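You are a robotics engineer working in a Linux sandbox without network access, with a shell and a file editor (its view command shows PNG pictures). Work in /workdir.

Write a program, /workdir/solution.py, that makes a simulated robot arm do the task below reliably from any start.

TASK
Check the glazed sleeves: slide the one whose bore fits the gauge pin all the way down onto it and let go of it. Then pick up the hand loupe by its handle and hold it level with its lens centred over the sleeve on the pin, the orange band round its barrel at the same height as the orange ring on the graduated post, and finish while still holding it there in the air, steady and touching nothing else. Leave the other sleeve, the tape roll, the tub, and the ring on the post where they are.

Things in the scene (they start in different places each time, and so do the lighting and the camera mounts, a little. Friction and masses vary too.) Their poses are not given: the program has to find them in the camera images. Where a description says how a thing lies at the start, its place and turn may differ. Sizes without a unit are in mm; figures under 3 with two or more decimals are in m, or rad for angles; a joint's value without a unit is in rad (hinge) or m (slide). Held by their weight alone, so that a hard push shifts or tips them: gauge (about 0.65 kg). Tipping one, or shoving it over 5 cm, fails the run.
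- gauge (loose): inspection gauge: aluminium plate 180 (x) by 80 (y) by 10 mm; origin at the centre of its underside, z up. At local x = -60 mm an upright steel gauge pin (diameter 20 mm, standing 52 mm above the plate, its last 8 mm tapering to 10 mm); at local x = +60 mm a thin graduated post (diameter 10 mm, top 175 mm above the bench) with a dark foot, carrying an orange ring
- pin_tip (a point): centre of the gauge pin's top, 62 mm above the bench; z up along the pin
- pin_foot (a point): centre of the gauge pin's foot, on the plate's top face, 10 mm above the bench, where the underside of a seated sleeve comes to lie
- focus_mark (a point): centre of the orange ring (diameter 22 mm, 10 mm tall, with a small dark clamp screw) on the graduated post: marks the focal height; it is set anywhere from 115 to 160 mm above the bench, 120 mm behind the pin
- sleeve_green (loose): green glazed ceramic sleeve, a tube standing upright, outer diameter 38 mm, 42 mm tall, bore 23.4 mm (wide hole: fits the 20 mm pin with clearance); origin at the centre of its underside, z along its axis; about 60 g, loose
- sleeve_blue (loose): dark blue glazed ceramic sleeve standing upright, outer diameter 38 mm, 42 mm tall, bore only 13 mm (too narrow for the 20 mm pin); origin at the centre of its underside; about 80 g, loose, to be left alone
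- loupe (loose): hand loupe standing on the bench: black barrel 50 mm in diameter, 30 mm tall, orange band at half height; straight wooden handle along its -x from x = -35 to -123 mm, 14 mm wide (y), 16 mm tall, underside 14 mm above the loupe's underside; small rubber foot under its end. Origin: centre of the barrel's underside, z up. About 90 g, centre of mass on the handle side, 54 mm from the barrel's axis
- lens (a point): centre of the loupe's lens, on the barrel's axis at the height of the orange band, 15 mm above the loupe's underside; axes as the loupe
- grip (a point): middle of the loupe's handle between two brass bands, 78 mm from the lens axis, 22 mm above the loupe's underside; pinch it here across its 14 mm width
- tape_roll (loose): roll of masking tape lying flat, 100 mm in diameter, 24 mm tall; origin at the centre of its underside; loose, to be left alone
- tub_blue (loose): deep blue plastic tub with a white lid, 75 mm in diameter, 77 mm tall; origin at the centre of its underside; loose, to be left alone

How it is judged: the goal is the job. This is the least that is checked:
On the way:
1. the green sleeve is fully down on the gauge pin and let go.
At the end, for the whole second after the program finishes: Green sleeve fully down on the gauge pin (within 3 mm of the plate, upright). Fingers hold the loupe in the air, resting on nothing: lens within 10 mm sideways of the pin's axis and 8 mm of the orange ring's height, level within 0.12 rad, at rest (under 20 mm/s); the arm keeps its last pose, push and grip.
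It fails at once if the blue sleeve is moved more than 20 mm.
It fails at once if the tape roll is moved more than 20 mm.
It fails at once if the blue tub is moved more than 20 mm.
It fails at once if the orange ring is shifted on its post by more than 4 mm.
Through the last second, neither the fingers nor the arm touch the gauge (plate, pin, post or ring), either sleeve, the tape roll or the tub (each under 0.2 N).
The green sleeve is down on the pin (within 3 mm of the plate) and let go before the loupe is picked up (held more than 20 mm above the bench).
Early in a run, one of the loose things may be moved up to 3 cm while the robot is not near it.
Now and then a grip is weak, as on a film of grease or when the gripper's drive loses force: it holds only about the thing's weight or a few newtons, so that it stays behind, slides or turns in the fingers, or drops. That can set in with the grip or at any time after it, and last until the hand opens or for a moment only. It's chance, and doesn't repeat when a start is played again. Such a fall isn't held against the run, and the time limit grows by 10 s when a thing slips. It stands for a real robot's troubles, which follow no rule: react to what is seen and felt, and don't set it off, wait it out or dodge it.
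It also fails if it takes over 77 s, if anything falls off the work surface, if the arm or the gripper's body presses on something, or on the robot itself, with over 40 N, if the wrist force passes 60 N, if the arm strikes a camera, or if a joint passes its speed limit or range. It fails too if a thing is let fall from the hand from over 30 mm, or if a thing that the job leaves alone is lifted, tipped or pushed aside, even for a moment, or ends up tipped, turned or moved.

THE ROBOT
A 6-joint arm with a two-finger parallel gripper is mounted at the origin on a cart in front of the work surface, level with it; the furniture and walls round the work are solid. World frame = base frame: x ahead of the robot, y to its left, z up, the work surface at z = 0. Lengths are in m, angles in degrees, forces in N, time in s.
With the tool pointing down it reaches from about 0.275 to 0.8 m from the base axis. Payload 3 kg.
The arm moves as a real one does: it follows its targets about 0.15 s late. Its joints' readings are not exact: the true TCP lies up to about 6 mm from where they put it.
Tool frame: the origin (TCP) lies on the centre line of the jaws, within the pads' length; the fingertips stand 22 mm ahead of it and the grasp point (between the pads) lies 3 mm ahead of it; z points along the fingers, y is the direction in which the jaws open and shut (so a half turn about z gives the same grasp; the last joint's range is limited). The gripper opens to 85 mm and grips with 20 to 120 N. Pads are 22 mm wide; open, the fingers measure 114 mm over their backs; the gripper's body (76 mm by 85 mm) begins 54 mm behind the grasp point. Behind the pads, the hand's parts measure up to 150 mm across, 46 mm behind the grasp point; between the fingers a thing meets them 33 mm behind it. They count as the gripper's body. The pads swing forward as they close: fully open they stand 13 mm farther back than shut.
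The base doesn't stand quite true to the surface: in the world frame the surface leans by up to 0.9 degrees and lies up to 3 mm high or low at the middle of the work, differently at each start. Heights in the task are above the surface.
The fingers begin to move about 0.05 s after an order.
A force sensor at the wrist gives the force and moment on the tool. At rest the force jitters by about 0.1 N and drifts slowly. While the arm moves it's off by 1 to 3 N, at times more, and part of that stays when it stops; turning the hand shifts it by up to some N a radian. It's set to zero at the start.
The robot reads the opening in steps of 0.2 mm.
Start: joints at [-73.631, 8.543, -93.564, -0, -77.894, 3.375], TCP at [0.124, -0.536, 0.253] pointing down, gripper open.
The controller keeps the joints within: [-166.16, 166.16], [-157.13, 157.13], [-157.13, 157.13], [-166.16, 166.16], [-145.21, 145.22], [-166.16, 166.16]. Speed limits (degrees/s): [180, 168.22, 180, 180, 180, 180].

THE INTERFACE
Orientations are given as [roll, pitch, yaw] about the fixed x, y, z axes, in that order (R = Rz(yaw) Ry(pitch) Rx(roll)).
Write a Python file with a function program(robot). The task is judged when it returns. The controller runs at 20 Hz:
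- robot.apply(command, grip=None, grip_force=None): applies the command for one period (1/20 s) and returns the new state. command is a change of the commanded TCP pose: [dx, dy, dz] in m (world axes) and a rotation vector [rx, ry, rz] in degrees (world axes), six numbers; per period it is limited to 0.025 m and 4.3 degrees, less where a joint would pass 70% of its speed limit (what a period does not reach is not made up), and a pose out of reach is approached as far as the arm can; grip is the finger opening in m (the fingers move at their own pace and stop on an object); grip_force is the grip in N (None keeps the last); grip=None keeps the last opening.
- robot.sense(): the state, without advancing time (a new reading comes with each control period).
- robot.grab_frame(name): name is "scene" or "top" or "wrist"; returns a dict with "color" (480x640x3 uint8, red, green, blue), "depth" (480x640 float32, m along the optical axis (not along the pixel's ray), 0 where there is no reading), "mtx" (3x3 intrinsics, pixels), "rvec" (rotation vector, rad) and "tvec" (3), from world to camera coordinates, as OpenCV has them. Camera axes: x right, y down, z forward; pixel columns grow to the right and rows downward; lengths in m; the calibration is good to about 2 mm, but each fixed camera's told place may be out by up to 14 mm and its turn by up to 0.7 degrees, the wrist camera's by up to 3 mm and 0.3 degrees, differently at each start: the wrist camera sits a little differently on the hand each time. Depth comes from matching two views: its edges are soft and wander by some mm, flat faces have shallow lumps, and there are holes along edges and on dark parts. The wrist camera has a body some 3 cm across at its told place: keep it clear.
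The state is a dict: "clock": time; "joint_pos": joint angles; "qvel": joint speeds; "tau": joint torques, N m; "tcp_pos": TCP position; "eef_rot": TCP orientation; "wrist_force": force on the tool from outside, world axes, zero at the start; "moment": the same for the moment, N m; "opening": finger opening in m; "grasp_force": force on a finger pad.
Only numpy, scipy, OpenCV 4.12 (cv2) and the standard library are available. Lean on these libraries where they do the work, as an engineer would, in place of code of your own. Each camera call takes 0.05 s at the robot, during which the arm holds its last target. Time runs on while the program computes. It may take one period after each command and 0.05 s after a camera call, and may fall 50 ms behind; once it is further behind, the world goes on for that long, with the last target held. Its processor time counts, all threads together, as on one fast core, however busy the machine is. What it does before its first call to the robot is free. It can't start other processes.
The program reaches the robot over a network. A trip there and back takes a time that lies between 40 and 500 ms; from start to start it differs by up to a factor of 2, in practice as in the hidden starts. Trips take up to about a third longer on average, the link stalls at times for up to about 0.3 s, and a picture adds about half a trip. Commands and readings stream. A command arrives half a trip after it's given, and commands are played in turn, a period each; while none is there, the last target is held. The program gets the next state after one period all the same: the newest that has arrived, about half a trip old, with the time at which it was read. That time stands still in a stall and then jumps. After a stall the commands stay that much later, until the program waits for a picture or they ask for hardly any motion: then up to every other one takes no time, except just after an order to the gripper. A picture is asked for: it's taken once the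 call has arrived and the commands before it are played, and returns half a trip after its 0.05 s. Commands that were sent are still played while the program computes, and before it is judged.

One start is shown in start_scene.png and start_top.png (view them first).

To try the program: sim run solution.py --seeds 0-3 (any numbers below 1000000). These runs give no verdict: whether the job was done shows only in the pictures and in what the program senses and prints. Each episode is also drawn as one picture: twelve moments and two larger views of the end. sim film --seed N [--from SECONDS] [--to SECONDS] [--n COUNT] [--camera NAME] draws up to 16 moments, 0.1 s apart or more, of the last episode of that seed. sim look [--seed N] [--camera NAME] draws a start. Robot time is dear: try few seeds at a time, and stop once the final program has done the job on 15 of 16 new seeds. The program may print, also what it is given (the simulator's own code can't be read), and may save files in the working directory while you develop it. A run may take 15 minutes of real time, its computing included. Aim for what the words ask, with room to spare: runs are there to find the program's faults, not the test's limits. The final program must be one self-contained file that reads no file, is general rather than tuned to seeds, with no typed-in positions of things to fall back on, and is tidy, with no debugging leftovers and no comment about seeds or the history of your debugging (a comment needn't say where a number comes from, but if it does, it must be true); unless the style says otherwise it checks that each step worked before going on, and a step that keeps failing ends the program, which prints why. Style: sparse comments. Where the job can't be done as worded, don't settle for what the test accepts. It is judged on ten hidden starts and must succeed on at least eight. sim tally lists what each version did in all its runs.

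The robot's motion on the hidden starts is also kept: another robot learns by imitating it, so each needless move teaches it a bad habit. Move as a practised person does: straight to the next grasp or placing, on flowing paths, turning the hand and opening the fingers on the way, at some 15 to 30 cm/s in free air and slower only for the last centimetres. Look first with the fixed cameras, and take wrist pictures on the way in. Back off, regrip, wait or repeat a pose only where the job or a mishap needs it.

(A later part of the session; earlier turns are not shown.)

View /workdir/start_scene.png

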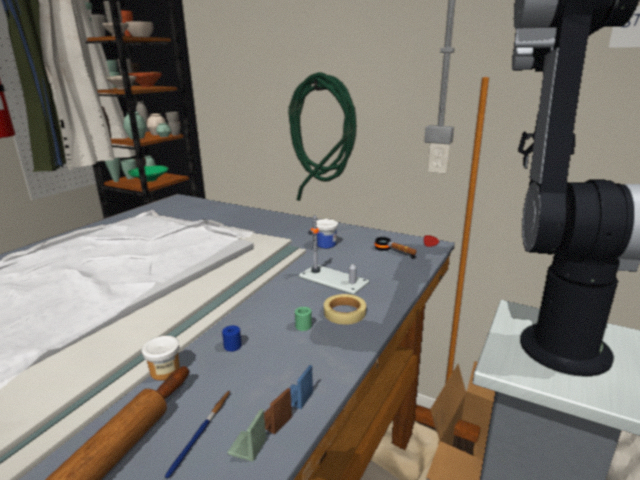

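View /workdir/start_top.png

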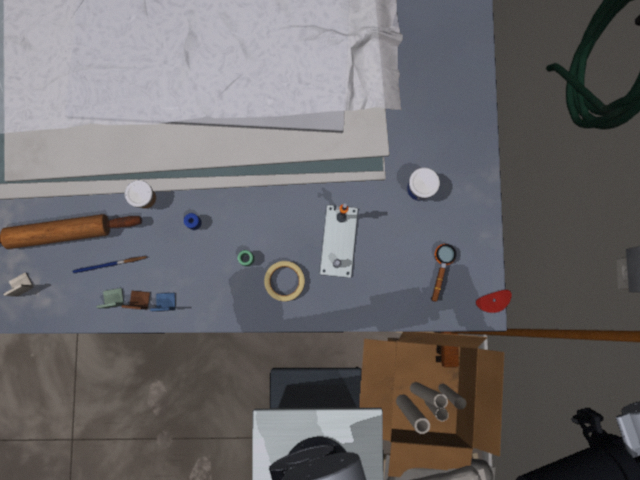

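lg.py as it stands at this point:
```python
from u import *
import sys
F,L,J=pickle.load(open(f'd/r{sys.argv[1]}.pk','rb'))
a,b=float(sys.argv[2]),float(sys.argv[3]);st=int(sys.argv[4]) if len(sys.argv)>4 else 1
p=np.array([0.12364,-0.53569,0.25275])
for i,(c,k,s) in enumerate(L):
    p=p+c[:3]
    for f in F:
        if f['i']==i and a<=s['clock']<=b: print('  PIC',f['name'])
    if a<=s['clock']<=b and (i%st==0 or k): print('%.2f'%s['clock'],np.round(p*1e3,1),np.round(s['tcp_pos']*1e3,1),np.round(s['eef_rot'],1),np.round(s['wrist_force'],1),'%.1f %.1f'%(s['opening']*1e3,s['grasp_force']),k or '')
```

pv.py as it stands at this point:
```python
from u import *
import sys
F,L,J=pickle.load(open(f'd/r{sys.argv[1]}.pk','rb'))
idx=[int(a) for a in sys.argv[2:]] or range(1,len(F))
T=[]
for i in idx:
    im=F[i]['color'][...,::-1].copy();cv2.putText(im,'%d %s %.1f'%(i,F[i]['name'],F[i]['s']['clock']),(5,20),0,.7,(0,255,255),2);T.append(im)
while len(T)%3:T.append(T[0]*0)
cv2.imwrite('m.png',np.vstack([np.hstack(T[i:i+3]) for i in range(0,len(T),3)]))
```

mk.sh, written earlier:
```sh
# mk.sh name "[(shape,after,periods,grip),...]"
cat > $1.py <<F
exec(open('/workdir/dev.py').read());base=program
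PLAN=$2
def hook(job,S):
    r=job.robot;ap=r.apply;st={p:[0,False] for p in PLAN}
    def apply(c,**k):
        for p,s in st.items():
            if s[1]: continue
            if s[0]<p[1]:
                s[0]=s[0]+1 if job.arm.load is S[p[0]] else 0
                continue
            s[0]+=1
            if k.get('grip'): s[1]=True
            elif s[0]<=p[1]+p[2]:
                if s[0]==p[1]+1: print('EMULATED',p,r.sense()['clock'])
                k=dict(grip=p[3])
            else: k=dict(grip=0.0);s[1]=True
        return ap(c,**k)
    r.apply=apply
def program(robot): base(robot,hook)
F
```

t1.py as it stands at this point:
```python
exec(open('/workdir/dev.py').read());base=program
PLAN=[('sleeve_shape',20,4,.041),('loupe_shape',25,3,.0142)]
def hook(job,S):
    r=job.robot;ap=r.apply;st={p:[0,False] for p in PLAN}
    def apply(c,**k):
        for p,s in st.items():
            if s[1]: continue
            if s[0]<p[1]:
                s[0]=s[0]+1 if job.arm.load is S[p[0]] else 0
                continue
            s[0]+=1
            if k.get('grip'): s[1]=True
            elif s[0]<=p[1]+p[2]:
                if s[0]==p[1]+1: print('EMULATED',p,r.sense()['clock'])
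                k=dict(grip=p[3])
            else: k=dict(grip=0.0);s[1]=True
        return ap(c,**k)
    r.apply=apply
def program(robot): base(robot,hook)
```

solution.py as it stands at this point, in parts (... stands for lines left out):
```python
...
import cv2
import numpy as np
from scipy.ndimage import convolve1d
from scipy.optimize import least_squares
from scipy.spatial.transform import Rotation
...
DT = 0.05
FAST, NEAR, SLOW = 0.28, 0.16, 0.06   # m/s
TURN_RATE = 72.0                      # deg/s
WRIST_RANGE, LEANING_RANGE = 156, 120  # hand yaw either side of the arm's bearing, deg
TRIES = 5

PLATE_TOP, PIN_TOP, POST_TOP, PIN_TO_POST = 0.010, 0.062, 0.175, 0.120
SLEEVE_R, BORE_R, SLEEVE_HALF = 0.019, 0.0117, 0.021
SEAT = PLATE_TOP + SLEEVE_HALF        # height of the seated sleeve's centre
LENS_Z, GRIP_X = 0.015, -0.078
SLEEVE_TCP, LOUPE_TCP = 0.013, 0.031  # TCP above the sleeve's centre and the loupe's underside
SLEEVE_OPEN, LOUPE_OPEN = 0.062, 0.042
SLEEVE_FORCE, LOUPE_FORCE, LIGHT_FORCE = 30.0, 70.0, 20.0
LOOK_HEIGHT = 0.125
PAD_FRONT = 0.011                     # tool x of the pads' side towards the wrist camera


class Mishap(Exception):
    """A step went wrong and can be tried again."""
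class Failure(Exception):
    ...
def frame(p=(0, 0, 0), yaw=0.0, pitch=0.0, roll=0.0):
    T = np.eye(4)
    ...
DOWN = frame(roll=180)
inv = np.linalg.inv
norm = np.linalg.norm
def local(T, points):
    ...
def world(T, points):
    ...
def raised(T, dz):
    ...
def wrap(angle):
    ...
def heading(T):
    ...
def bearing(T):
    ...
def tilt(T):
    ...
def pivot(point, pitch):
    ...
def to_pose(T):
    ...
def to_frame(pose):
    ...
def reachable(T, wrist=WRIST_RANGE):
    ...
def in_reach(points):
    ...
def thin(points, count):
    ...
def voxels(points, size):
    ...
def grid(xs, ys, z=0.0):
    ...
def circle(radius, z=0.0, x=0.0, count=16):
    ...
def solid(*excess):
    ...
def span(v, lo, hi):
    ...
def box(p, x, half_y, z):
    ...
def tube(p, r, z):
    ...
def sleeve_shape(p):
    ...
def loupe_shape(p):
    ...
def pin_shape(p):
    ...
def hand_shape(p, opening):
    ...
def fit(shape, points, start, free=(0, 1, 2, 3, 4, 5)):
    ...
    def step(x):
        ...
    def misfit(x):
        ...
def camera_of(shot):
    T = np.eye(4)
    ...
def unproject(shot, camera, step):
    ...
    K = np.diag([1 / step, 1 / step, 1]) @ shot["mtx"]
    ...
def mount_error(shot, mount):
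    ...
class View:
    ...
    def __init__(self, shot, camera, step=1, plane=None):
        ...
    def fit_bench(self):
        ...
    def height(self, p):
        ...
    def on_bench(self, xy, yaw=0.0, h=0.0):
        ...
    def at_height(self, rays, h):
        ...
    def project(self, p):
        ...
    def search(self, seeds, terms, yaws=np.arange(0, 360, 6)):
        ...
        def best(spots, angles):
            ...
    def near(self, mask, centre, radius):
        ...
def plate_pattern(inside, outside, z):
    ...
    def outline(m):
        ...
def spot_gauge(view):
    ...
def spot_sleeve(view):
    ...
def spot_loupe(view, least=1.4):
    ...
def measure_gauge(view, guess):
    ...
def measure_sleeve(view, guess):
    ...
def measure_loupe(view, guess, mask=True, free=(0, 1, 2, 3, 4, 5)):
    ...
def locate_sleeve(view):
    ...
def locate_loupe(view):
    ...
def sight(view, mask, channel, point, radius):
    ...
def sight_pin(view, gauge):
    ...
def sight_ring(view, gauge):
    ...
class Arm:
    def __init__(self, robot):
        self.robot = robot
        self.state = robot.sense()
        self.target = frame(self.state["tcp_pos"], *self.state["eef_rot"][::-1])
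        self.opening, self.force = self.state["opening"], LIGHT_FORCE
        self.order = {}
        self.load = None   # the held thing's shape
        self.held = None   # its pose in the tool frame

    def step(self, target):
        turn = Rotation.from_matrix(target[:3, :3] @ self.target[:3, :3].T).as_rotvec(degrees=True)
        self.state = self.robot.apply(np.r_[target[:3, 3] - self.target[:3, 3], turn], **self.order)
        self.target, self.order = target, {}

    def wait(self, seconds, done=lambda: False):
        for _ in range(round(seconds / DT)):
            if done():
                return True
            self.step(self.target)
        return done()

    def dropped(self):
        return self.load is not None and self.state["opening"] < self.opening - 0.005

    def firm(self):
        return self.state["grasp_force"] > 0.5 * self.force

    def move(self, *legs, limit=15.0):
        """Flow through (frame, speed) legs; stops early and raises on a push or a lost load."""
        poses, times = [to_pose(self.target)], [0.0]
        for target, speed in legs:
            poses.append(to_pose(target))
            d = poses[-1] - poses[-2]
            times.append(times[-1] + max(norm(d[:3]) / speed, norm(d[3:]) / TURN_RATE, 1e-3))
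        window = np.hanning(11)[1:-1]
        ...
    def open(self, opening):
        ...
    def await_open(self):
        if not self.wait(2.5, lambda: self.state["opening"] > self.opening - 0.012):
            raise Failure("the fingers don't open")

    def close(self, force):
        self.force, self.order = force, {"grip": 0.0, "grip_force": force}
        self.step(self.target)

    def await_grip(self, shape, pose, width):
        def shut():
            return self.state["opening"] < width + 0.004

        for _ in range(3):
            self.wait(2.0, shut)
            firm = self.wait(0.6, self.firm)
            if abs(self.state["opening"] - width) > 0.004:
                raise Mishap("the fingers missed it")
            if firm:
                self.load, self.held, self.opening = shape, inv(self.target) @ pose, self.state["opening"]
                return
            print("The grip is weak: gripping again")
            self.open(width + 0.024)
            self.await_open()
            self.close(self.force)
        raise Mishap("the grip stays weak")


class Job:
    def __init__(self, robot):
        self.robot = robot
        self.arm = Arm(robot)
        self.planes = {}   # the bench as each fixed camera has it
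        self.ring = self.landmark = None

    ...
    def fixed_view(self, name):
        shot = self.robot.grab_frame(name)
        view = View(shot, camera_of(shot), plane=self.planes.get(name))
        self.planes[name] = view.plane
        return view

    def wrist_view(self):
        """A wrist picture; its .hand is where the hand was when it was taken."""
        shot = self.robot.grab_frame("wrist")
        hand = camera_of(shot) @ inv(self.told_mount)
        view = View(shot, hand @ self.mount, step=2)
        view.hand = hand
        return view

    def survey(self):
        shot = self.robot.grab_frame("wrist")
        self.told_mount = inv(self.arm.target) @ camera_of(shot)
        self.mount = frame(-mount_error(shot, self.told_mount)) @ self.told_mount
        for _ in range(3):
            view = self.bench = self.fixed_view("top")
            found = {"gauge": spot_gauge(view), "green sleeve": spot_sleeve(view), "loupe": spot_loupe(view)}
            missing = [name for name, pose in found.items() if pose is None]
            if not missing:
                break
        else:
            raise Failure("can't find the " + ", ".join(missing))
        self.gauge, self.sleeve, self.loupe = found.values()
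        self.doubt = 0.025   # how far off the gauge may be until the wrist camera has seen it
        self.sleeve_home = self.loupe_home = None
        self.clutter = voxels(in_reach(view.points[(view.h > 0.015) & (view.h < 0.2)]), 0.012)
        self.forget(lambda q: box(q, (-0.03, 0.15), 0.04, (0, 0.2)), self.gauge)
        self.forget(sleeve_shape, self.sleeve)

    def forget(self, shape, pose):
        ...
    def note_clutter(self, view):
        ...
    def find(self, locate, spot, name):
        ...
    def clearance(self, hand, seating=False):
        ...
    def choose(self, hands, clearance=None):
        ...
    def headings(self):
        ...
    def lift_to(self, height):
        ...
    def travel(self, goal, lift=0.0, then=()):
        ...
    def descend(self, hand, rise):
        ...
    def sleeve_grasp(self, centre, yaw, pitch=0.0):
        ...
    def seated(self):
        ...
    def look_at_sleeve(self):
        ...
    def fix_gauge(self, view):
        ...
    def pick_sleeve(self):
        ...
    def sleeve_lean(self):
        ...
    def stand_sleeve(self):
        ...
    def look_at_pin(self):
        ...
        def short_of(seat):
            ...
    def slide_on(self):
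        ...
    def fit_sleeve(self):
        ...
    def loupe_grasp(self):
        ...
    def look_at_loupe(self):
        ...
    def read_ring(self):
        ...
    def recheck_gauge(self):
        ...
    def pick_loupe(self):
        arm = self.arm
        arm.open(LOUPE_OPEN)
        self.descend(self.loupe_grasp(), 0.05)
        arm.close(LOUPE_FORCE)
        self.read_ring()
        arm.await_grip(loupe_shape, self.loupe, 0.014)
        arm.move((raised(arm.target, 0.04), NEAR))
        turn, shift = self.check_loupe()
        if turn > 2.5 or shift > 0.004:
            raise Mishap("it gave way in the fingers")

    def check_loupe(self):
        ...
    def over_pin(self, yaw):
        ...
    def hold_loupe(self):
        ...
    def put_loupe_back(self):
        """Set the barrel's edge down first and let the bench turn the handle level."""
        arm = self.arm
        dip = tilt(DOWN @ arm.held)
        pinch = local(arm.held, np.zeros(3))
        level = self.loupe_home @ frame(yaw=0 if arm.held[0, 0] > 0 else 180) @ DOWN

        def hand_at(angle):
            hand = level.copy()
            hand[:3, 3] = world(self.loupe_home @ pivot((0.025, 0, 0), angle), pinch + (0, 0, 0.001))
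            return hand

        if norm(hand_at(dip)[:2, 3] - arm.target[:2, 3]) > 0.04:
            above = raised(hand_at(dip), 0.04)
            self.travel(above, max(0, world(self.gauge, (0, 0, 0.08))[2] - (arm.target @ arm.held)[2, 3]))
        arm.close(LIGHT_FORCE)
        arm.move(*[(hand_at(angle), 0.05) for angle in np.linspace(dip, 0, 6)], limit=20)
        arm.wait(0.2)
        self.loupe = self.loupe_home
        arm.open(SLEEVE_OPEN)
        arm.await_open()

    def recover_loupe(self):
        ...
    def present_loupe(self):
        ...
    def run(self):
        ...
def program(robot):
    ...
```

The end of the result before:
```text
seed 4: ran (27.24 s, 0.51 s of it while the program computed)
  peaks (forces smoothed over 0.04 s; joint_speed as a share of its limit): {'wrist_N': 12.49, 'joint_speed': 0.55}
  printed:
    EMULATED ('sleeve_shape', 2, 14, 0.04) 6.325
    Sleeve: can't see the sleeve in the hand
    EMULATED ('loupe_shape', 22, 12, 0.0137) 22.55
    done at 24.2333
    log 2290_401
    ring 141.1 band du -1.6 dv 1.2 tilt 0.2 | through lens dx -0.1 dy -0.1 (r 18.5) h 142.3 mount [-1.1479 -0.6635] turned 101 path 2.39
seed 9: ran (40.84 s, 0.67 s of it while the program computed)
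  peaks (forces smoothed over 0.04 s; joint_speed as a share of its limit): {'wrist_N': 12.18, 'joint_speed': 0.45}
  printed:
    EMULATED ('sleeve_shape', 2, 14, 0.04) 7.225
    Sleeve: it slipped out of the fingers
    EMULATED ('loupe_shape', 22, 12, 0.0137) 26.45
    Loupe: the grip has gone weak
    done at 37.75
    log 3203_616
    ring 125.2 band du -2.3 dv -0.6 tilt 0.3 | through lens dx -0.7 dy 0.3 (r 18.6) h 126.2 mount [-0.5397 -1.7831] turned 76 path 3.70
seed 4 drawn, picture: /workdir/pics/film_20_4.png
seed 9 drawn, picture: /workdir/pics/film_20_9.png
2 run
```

```bash
cd /workdir; python3 lg.py 3203_616 26 34 4 | cut -c1-140; python3 lg.py 2290_401 22.3 25 3 | cut -c1-140; python3 pv.py 3203_616 3 4 5 9 10 11 12 13 14;python3 -c "
import cv2;i=cv2.imread('m.png');cv2.imwrite('m.png',cv2.resize(i,None,fx=.6,fy=.6,interpolation=cv2.INTER_AREA))"
```

View /workdir/m.png

```text
  PIC wrist
26.10 [ 548.8 -319.9   70.6] [ 549.3 -321.    70. ] [179.9   0.8  -3.4] [-0.3 -0.2 -1.4] 12.3 69.8 
26.29 [ 532.4 -299.5   80.1] [ 549.5 -321.2   70.3] [179.9   0.8  -3.4] [-0.2  0.1 -1.3] 12.3 69.8 
26.50 [ 500.3 -259.7   98.8] [ 549.1 -321.    74.7] [179.8   0.5  -3.5] [ 1.3 -0.6 -0.6] 12.3 69.8 {'grip': 0.0137}
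26.54 [ 492.1 -249.4  103.6] [ 546.1 -319.4   76.2] [179.8   0.6  -3.6] [ 0.4 -1.7 -0.6] 12.3 69.8 {'grip': 0.0137}
26.59 [ 483.9 -239.2  108.3] [ 540.5 -315.    77.9] [179.9   0.7  -3.8] [ 0.3 -1.6 -1.7] 12.3 69.8 {'grip': 0.0137}
26.65 [ 475.6 -228.9  113.1] [ 532.7 -307.2   80.9] [180.    0.9  -3.9] [ 0.2 -0.8 -2.2] 12.3 69.8 {'grip': 0.0137}
26.68 [ 467.4 -218.7  117.9] [ 529.1 -303.1   82.6] [180.    1.   -3.9] [ 0.6 -1.  -2. ] 12.3 69.8 {'grip': 0.0137}
26.75 [ 459.1 -208.4  122.7] [ 517.8 -289.4   89. ] [-180.     1.1   -3.9] [-1.  -0.1 -3. ] 13.4 30.7 {'grip': 0.0137}
26.78 [ 451.  -198.3  127.4] [ 512.8 -282.8   92.2] [180.    1.1  -3.9] [-0.8 -0.9 -2.2] 13.7 12.3 {'grip': 0.0137}
26.84 [ 443.3 -188.8  131.9] [ 503.9 -271.1   98. ] [180.    1.   -3.9] [ 0.   0.5 -1.5] 13.7 10.8 {'grip': 0.0137}
26.90 [ 436.6 -180.4  135.8] [ 495.  -259.3  103.8] [179.9   0.9  -3.9] [ 0.5  0.  -0.3] 13.7 10.8 {'grip': 0.0137}
26.95 [ 431.2 -173.7  138.9] [ 487.6 -249.2  108.7] [179.9   0.8  -3.9] [ 0.6 -0.4 -0.6] 13.7 10.8 {'grip': 0.0137}
27.00 [ 427.4 -169.   141.1] [ 480.5 -239.3  113.6] [179.8   0.6  -3.9] [ 0.3  0.2 -0.6] 13.7 10.8 {'grip': 0.0137}
27.03 [ 425.2 -166.2  142.4] [ 475.7 -232.8  116.7] [179.8   0.6  -3.9] [ 0.3 -0.2 -1.3] 13.7 10.8 {'grip': 0.0137}
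27.07 [ 424.2 -164.9  143. ] [ 469.3 -224.6  120.6] [179.8   0.6  -3.9] [ 1.3 -1.3 -1.9] 13.7 10.8 {'grip': 0.0}
  PIC wrist
27.77 [ 423.8 -164.5  143.2] [ 424.5 -165.   144.1] [179.8   0.9  -3.6] [ 0.1  0.  -1.3] 12.3 70.0 
27.96 [ 424.7 -165.6  142.7] [ 424.2 -164.2  143.6] [179.8   1.   -3.5] [-0.5 -0.2 -1.4] 12.3 70.0 
28.17 [ 441.1 -186.   133.5] [ 423.9 -164.5  143.5] [179.7   1.   -3.5] [-0.2 -0.  -1. ] 12.3 70.0 
28.37 [ 473.4 -226.   115.5] [ 423.9 -164.6  143. ] [179.7   1.1  -3.4] [-0.4  0.3 -1.1] 12.3 70.0 
28.56 [ 506.5 -267.2   97. ] [ 440.7 -182.6  135. ] [179.8   1.2  -3. ] [-0.8  0.6 -2. ] 12.3 70.0 
28.77 [ 537.4 -305.5   79.7] [ 473.6 -222.5  117. ] [179.8   1.2  -3.1] [-0.9  0.1 -0.5] 12.3 70.0 
28.97 [ 549.5 -320.6   72.9] [ 506.9 -263.5   98.6] [179.9   1.2  -3.1] [-0.2 -0.7 -1.5] 12.3 70.0 
29.11 [ 549.9 -321.    72.7] [ 529.7 -291.3   86.1] [179.9   1.   -3.1] [ 0.5 -0.3 -1.1] 12.3 70.0 {'grip': 0.0, 'grip_force': 20.0}
29.17 [ 549.9 -321.    72.7] [ 537.4 -300.7   81.5] [179.8   0.9  -3.1] [ 0.1 -1.  -1.5] 12.3 70.0 
29.34 [ 549.9 -321.    69.4] [ 548.9 -315.7   73.9] [179.8   0.8  -3.1] [-0.3 -0.6 -1.6] 12.3 70.0 
29.57 [ 549.9 -321.    60.2] [ 549.7 -320.1   73.9] [179.8   0.8  -3.3] [-0.2 -0.5 -1.1] 12.3 70.0 
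29.77 [ 549.9 -321.    50.2] [ 548.3 -320.7   70.1] [179.9   1.1  -3.4] [-0.7  0.1 -0.9] 12.3 70.0 
29.95 [ 549.9 -321.    40.3] [ 550.6 -322.2   62.5] [179.8   0.8  -3.4] [-0.2  0.7 -1.1] 12.3 70.0 
30.16 [ 549.8 -321.    33.5] [ 552.2 -322.6   52.9] [179.8   0.6  -3.4] [ 0.1  0.2 -0.9] 12.3 70.0 
30.36 [ 549.8 -321.    32.6] [ 550.5 -321.6   41.3] [179.9   0.7  -3.4] [ 0.2 -0.1 -1.8] 12.3 70.0 
30.57 [ 549.8 -321.    32.6] [ 549.9 -321.4   34.2] [179.9   0.8  -3.4] [-0.3 -0.2 -1.5] 12.3 70.0 
30.61 [ 549.8 -321.    32.6] [ 549.9 -321.3   33.7] [179.9   0.8  -3.4] [ 0.  -0.2 -1.2] 12.3 70.0 {'grip': 0.062}
30.76 [ 549.8 -321.    32.6] [ 550.  -321.4   33.3] [179.9   0.8  -3.4] [-0.  -0.1 -1. ] 12.3 70.0 
30.97 [ 549.8 -321.    32.6] [ 550.  -321.4   33.3] [179.9   0.8  -3.4] [-0.2  0.1  0.2] 25.7 0.0 
31.16 [ 549.8 -321.    32.6] [ 550.  -321.4   33.3] [179.9   0.8  -3.4] [-0.4  0.1  0.1] 54.2 0.0 
  PIC scene
31.77 [ 549.8 -321.    38.4] [ 550.1 -321.    33.2] [180.    0.7  -3.5] [-0.3  0.1 -0.2] 62.0 0.0 
31.98 [ 549.8 -321.    64.6] [ 550.1 -321.    33.2] [180.    0.7  -3.5] [-0.4  0.1 -0.1] 62.0 0.0 
32.17 [ 553.8 -321.3   96.4] [ 548.5 -320.2   35.5] [-179.9    1.    -3.5] [-0.6  0.1 -1.5] 62.0 0.0 
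32.37 [ 573.7 -322.4  119.7] [ 546.3 -319.2   62. ] [-179.8    1.2   -3.5] [-0.8  0.2 -0.6] 62.0 0.0 
32.58 [ 579.6 -322.8  123.7] [ 554.9 -323.6   99.7] [179.9   0.8  -3.6] [-1.1  0.5  0. ] 62.0 0.0 
  PIC wrist
33.16 [ 579.5 -322.8  123.6] [ 579.  -323.2  124.2] [179.9   0.8  -3.5] [-0.3 -0.6 -0.1] 62.0 0.0 {'grip': 0.042}
33.29 [ 576.3 -322.6  118.9] [ 579.4 -323.   124.3] [179.9   0.8  -3.5] [-0.1 -0.3 -0.2] 62.0 0.0 
33.49 [ 561.7 -321.6   97.3] [ 579.6 -322.9  124.3] [179.9   0.8  -3.4] [-0.2 -0.4 -0.5] 48.9 0.0 
33.68 [ 550.8 -320.9   71.1] [ 578.  -322.1  120. ] [179.9   0.8  -3.4] [0.5 0.  0.7] 42.1 0.0 
33.90 [ 549.7 -320.9   47.6] [ 562.8 -317.7   93.4] [-179.9    1.1   -3.2] [ 0.7 -0.6  0.4] 42.1 0.0 
22.36 [ 520.5 -279.8   75.2] [ 524.7 -297.1   70.8] [-179.4    0.8   24.2] [ 0.7  0.3 -0.8] 12.5 69.9 
22.50 [ 511.6 -244.7   84.3] [ 524.9 -297.1   71.2] [-179.4    0.7   24.2] [ 0.6  0.4 -1.4] 12.5 69.9 
22.61 [ 504.9 -218.4   91.1] [ 525.2 -296.1   75.2] [-179.6    0.6   23.9] [ 1.6 -1.3 -1. ] 12.5 69.9 {'grip': 0.0137}
22.66 [ 501.6 -205.2   94.5] [ 523.6 -291.3   76.6] [-179.6    0.6   23.8] [ 0.9 -1.3 -1.1] 12.5 69.9 {'grip': 0.0137}
22.69 [ 498.2 -192.    98. ] [ 521.7 -286.2   77.5] [-179.5    0.6   23.8] [ 1.  -1.6 -1.3] 12.5 69.9 {'grip': 0.0137}
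22.74 [ 494.9 -178.9  101.4] [ 518.6 -276.6   79.1] [-179.4    0.7   23.8] [-0.5 -0.8 -0.6] 12.5 69.9 {'grip': 0.0137}
22.81 [ 491.6 -165.7  104.8] [ 514.5 -261.6   82.5] [-179.4    0.8   23.8] [-0.8 -0.1 -0.3] 12.5 69.9 {'grip': 0.0137}
22.86 [ 488.2 -152.6  108.2] [ 511.5 -249.4   85.9] [-179.4    0.8   23.9] [-0.6 -0.7 -0.7] 13.7 16.8 {'grip': 0.0137}
22.92 [ 484.9 -139.4  111.6] [ 508.2 -234.5   90. ] [-179.5    0.8   23.9] [ 0.5 -0.6 -1.3] 13.7 11.8 {'grip': 0.0137}
22.96 [ 481.5 -126.3  115.1] [ 505.9 -223.8   93. ] [-179.5    0.8   23.9] [ 1.1 -0.2 -1.1] 13.7 11.7 {'grip': 0.0137}
23.01 [ 478.2 -113.1  118.5] [ 503.2 -210.9   96.6] [-179.6    0.7   23.9] [ 0.4  0.5 -1.1] 13.7 11.7 {'grip': 0.0137}
23.06 [474.9 -99.9 121.9] [ 500.4 -197.9  100.1] [-179.7    0.6   23.9] [ 0.4 -0.2 -0.9] 13.7 11.7 {'grip': 0.0137}
23.08 [471.5 -86.8 125.3] [ 498.8 -191.3  101.9] [-179.7    0.6   23.9] [-0.6  0.  -1. ] 13.7 11.7 {'grip': 0.0137}
23.16 [468.2 -73.6 128.8] [ 493.8 -171.5  107.1] [-179.7    0.7   24. ] [ 0.8  0.3 -1. ] 13.7 11.7 {'grip': 0.0137}
23.21 [464.9 -60.5 132.2] [ 490.5 -158.4  110.5] [-179.7    0.7   24. ] [ 0.6  1.1 -0.9] 13.7 11.7 {'grip': 0.0}
23.26 [461.5 -47.3 135.6] [ 487.3 -145.1  114. ] [-179.7    0.6   24. ] [ 0.5  0.3 -0.5] 13.7 11.7 
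23.40 [451.5  -7.9 145.9] [ 478.3 -108.4  123.5] [-179.7    0.6   23.9] [ 0.5 -0.3 -1.4] 13.7 11.7 
23.56 [442.8  26.5 154.8] [468.3 -67.7 134. ] [-179.7    0.6   23.9] [ 0.5  0.2 -1.6] 12.5 70.1 
23.71 [439.   41.3 158.6] [458.5 -28.2 144.4] [-179.7    0.6   23.9] [ 0.5 -0.7 -1. ] 12.5 70.1 
  PIC wrist
24.28 [438.7  42.5 159. ] [439.6  41.5 160.3] [-179.6    0.8   24.2] [ 0.4 -0.  -0.8] 12.5 70.1 
24.43 [438.7  42.5 159. ] [439.2  41.8 160.1] [-179.6    0.8   24.2] [ 0.6 -0.1 -0.9] 12.5 70.1 
24.58 [438.7  42.5 159. ] [439.   42.1 160. ] [-179.6    0.9   24.2] [ 0.2  0.1 -0.9] 12.5 70.1 
24.73 [438.7  42.5 159. ] [438.9  42.3 159.9] [-179.6    0.9   24.2] [ 0.6  0.  -0.9] 12.5 70.1 
24.88 [438.7  42.5 159. ] [438.9  42.3 159.9] [-179.6    0.9   24.2] [ 0.5 -0.1 -1. ] 12.5 70.1
```

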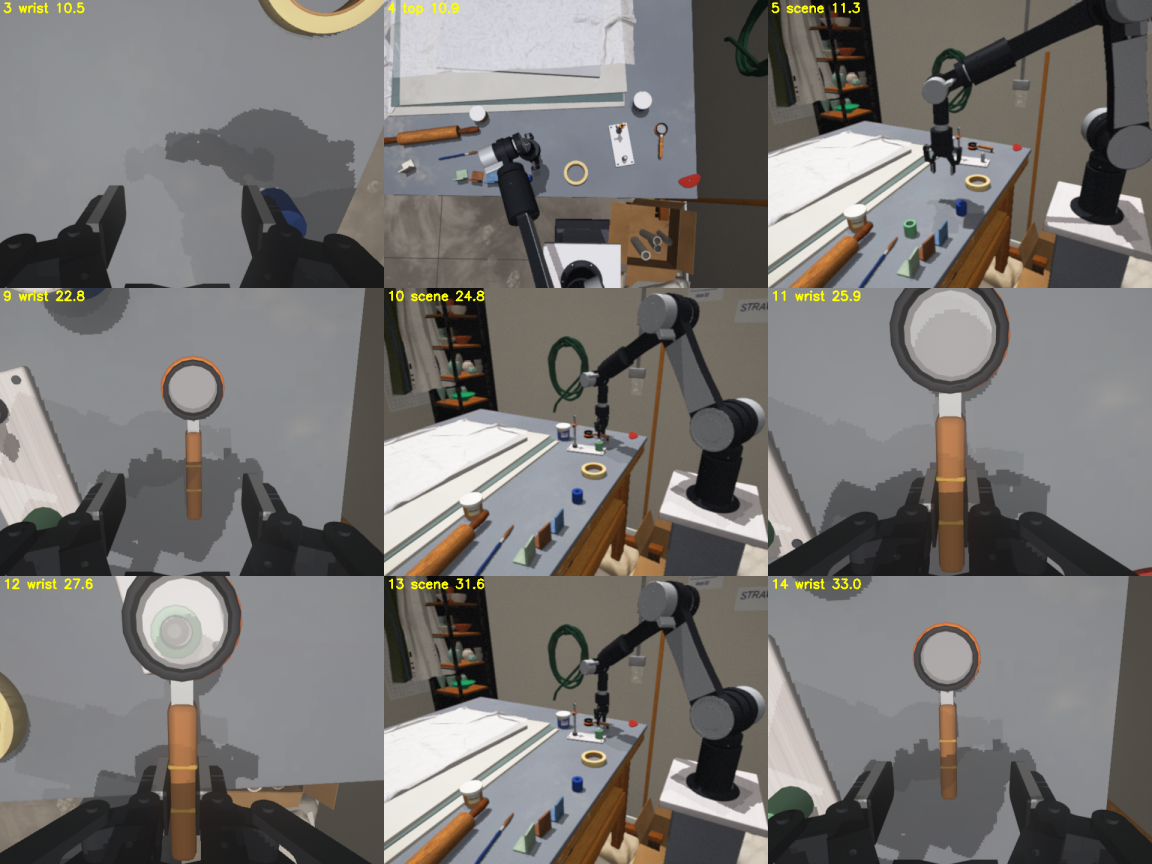

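```bash
cd /workdir; python3 - <<'E'
exec(open('ed.py').read())
rep('''    def wait(self''','''    def picture(self, camera):
        shot = self.robot.grab_frame(camera)
        self.state = self.robot.sense()
        return shot

    def wait(self''')
s=s.replace("shot = self.robot.grab_frame(name)","shot = self.arm.picture(name)").replace('shot = self.robot.grab_frame("wrist")','shot = self.arm.picture("wrist")')
rep("        self.robot = robot\n        self.arm","        self.arm")
rep('''    def firm(self):
        return self.state["grasp_force"] > 0.5 * self.force
''','''    def firm(self):
        return self.state["grasp_force"] > FIRM_FORCE

    def arrived(self):
        return norm(self.state["tcp_pos"] - self.target[:3, 3]) < 0.0025
''')
rep("SLEEVE_FORCE, LOUPE_FORCE, LIGHT_FORCE = 30.0, 70.0, 20.0","SLEEVE_FORCE, LOUPE_FORCE, FIRM_FORCE = 30.0, 70.0, 18.0")
rep('self.opening, self.force = self.state["opening"], LIGHT_FORCE','self.opening, self.force = self.state["opening"], None')
rep("arm.close(LIGHT_FORCE)",'arm.ease(HANDLE_WIDTH - 0.0005)')
rep('''    def await_grip(''','''    def ease(self, opening):
        self.order = {"grip": opening}

    def await_grip(''')
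rep("self.loupe, 0.014)","self.loupe, HANDLE_WIDTH)")
rep("LENS_Z, GRIP_X = 0.015, -0.078","LENS_Z, GRIP_X, HANDLE_WIDTH = 0.015, -0.078, 0.014")
rep('''        for _ in range(3):
            turn, shift''','''        for _ in range(3):
            arm.wait(0.6, arm.arrived)
            turn, shift''')
save()
E
sed -i 's/r=job.robot;/r=job.arm.robot;/' mk.sh
sh mk.sh t3 "[('loupe_shape',20,200,.01395)]"; sh mk.sh t4 "[('loupe_shape',20,6,.01397)]"; sim run t3.py --seeds 4 ;  sim run t4.py --seeds 2
```

```text
seed 4: ran (32.39 s, 0.45 s of it while the program computed)
  peaks (forces smoothed over 0.04 s; joint_speed as a share of its limit): {'wrist_N': 12.49, 'joint_speed': 0.54}
  printed:
    EMULATED ('loupe_shape', 20, 200, 0.01395) 16.2333
    Loupe: the grip has gone weak
    done at 29.4083
    log 2290_499
    ring 141.1 band du -1.1 dv 1.8 tilt 0.1 | through lens dx -0.2 dy -0.2 (r 18.5) h 142.2 mount [-1.1479 -0.6635] turned 101 path 3.07
seed 4 drawn, picture: /workdir/pics/film_21_4.png
1 run
seed 2: stopped at 30.47 s: the force at the wrist passed 60 N (30.47 s, 0.47 s of it while the program computed)
  peaks (forces smoothed over 0.04 s; joint_speed as a share of its limit): {'wrist_N': 63.39, 'joint_speed': 0.44}
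  printed:
    Loupe: the grip has gone weak
    EMULATED ('loupe_shape', 20, 6, 0.01397) 24.6333
    Loupe: it gave way in the fingers
seed 2 drawn, picture: /workdir/pics/film_22_2.png
1 run
```

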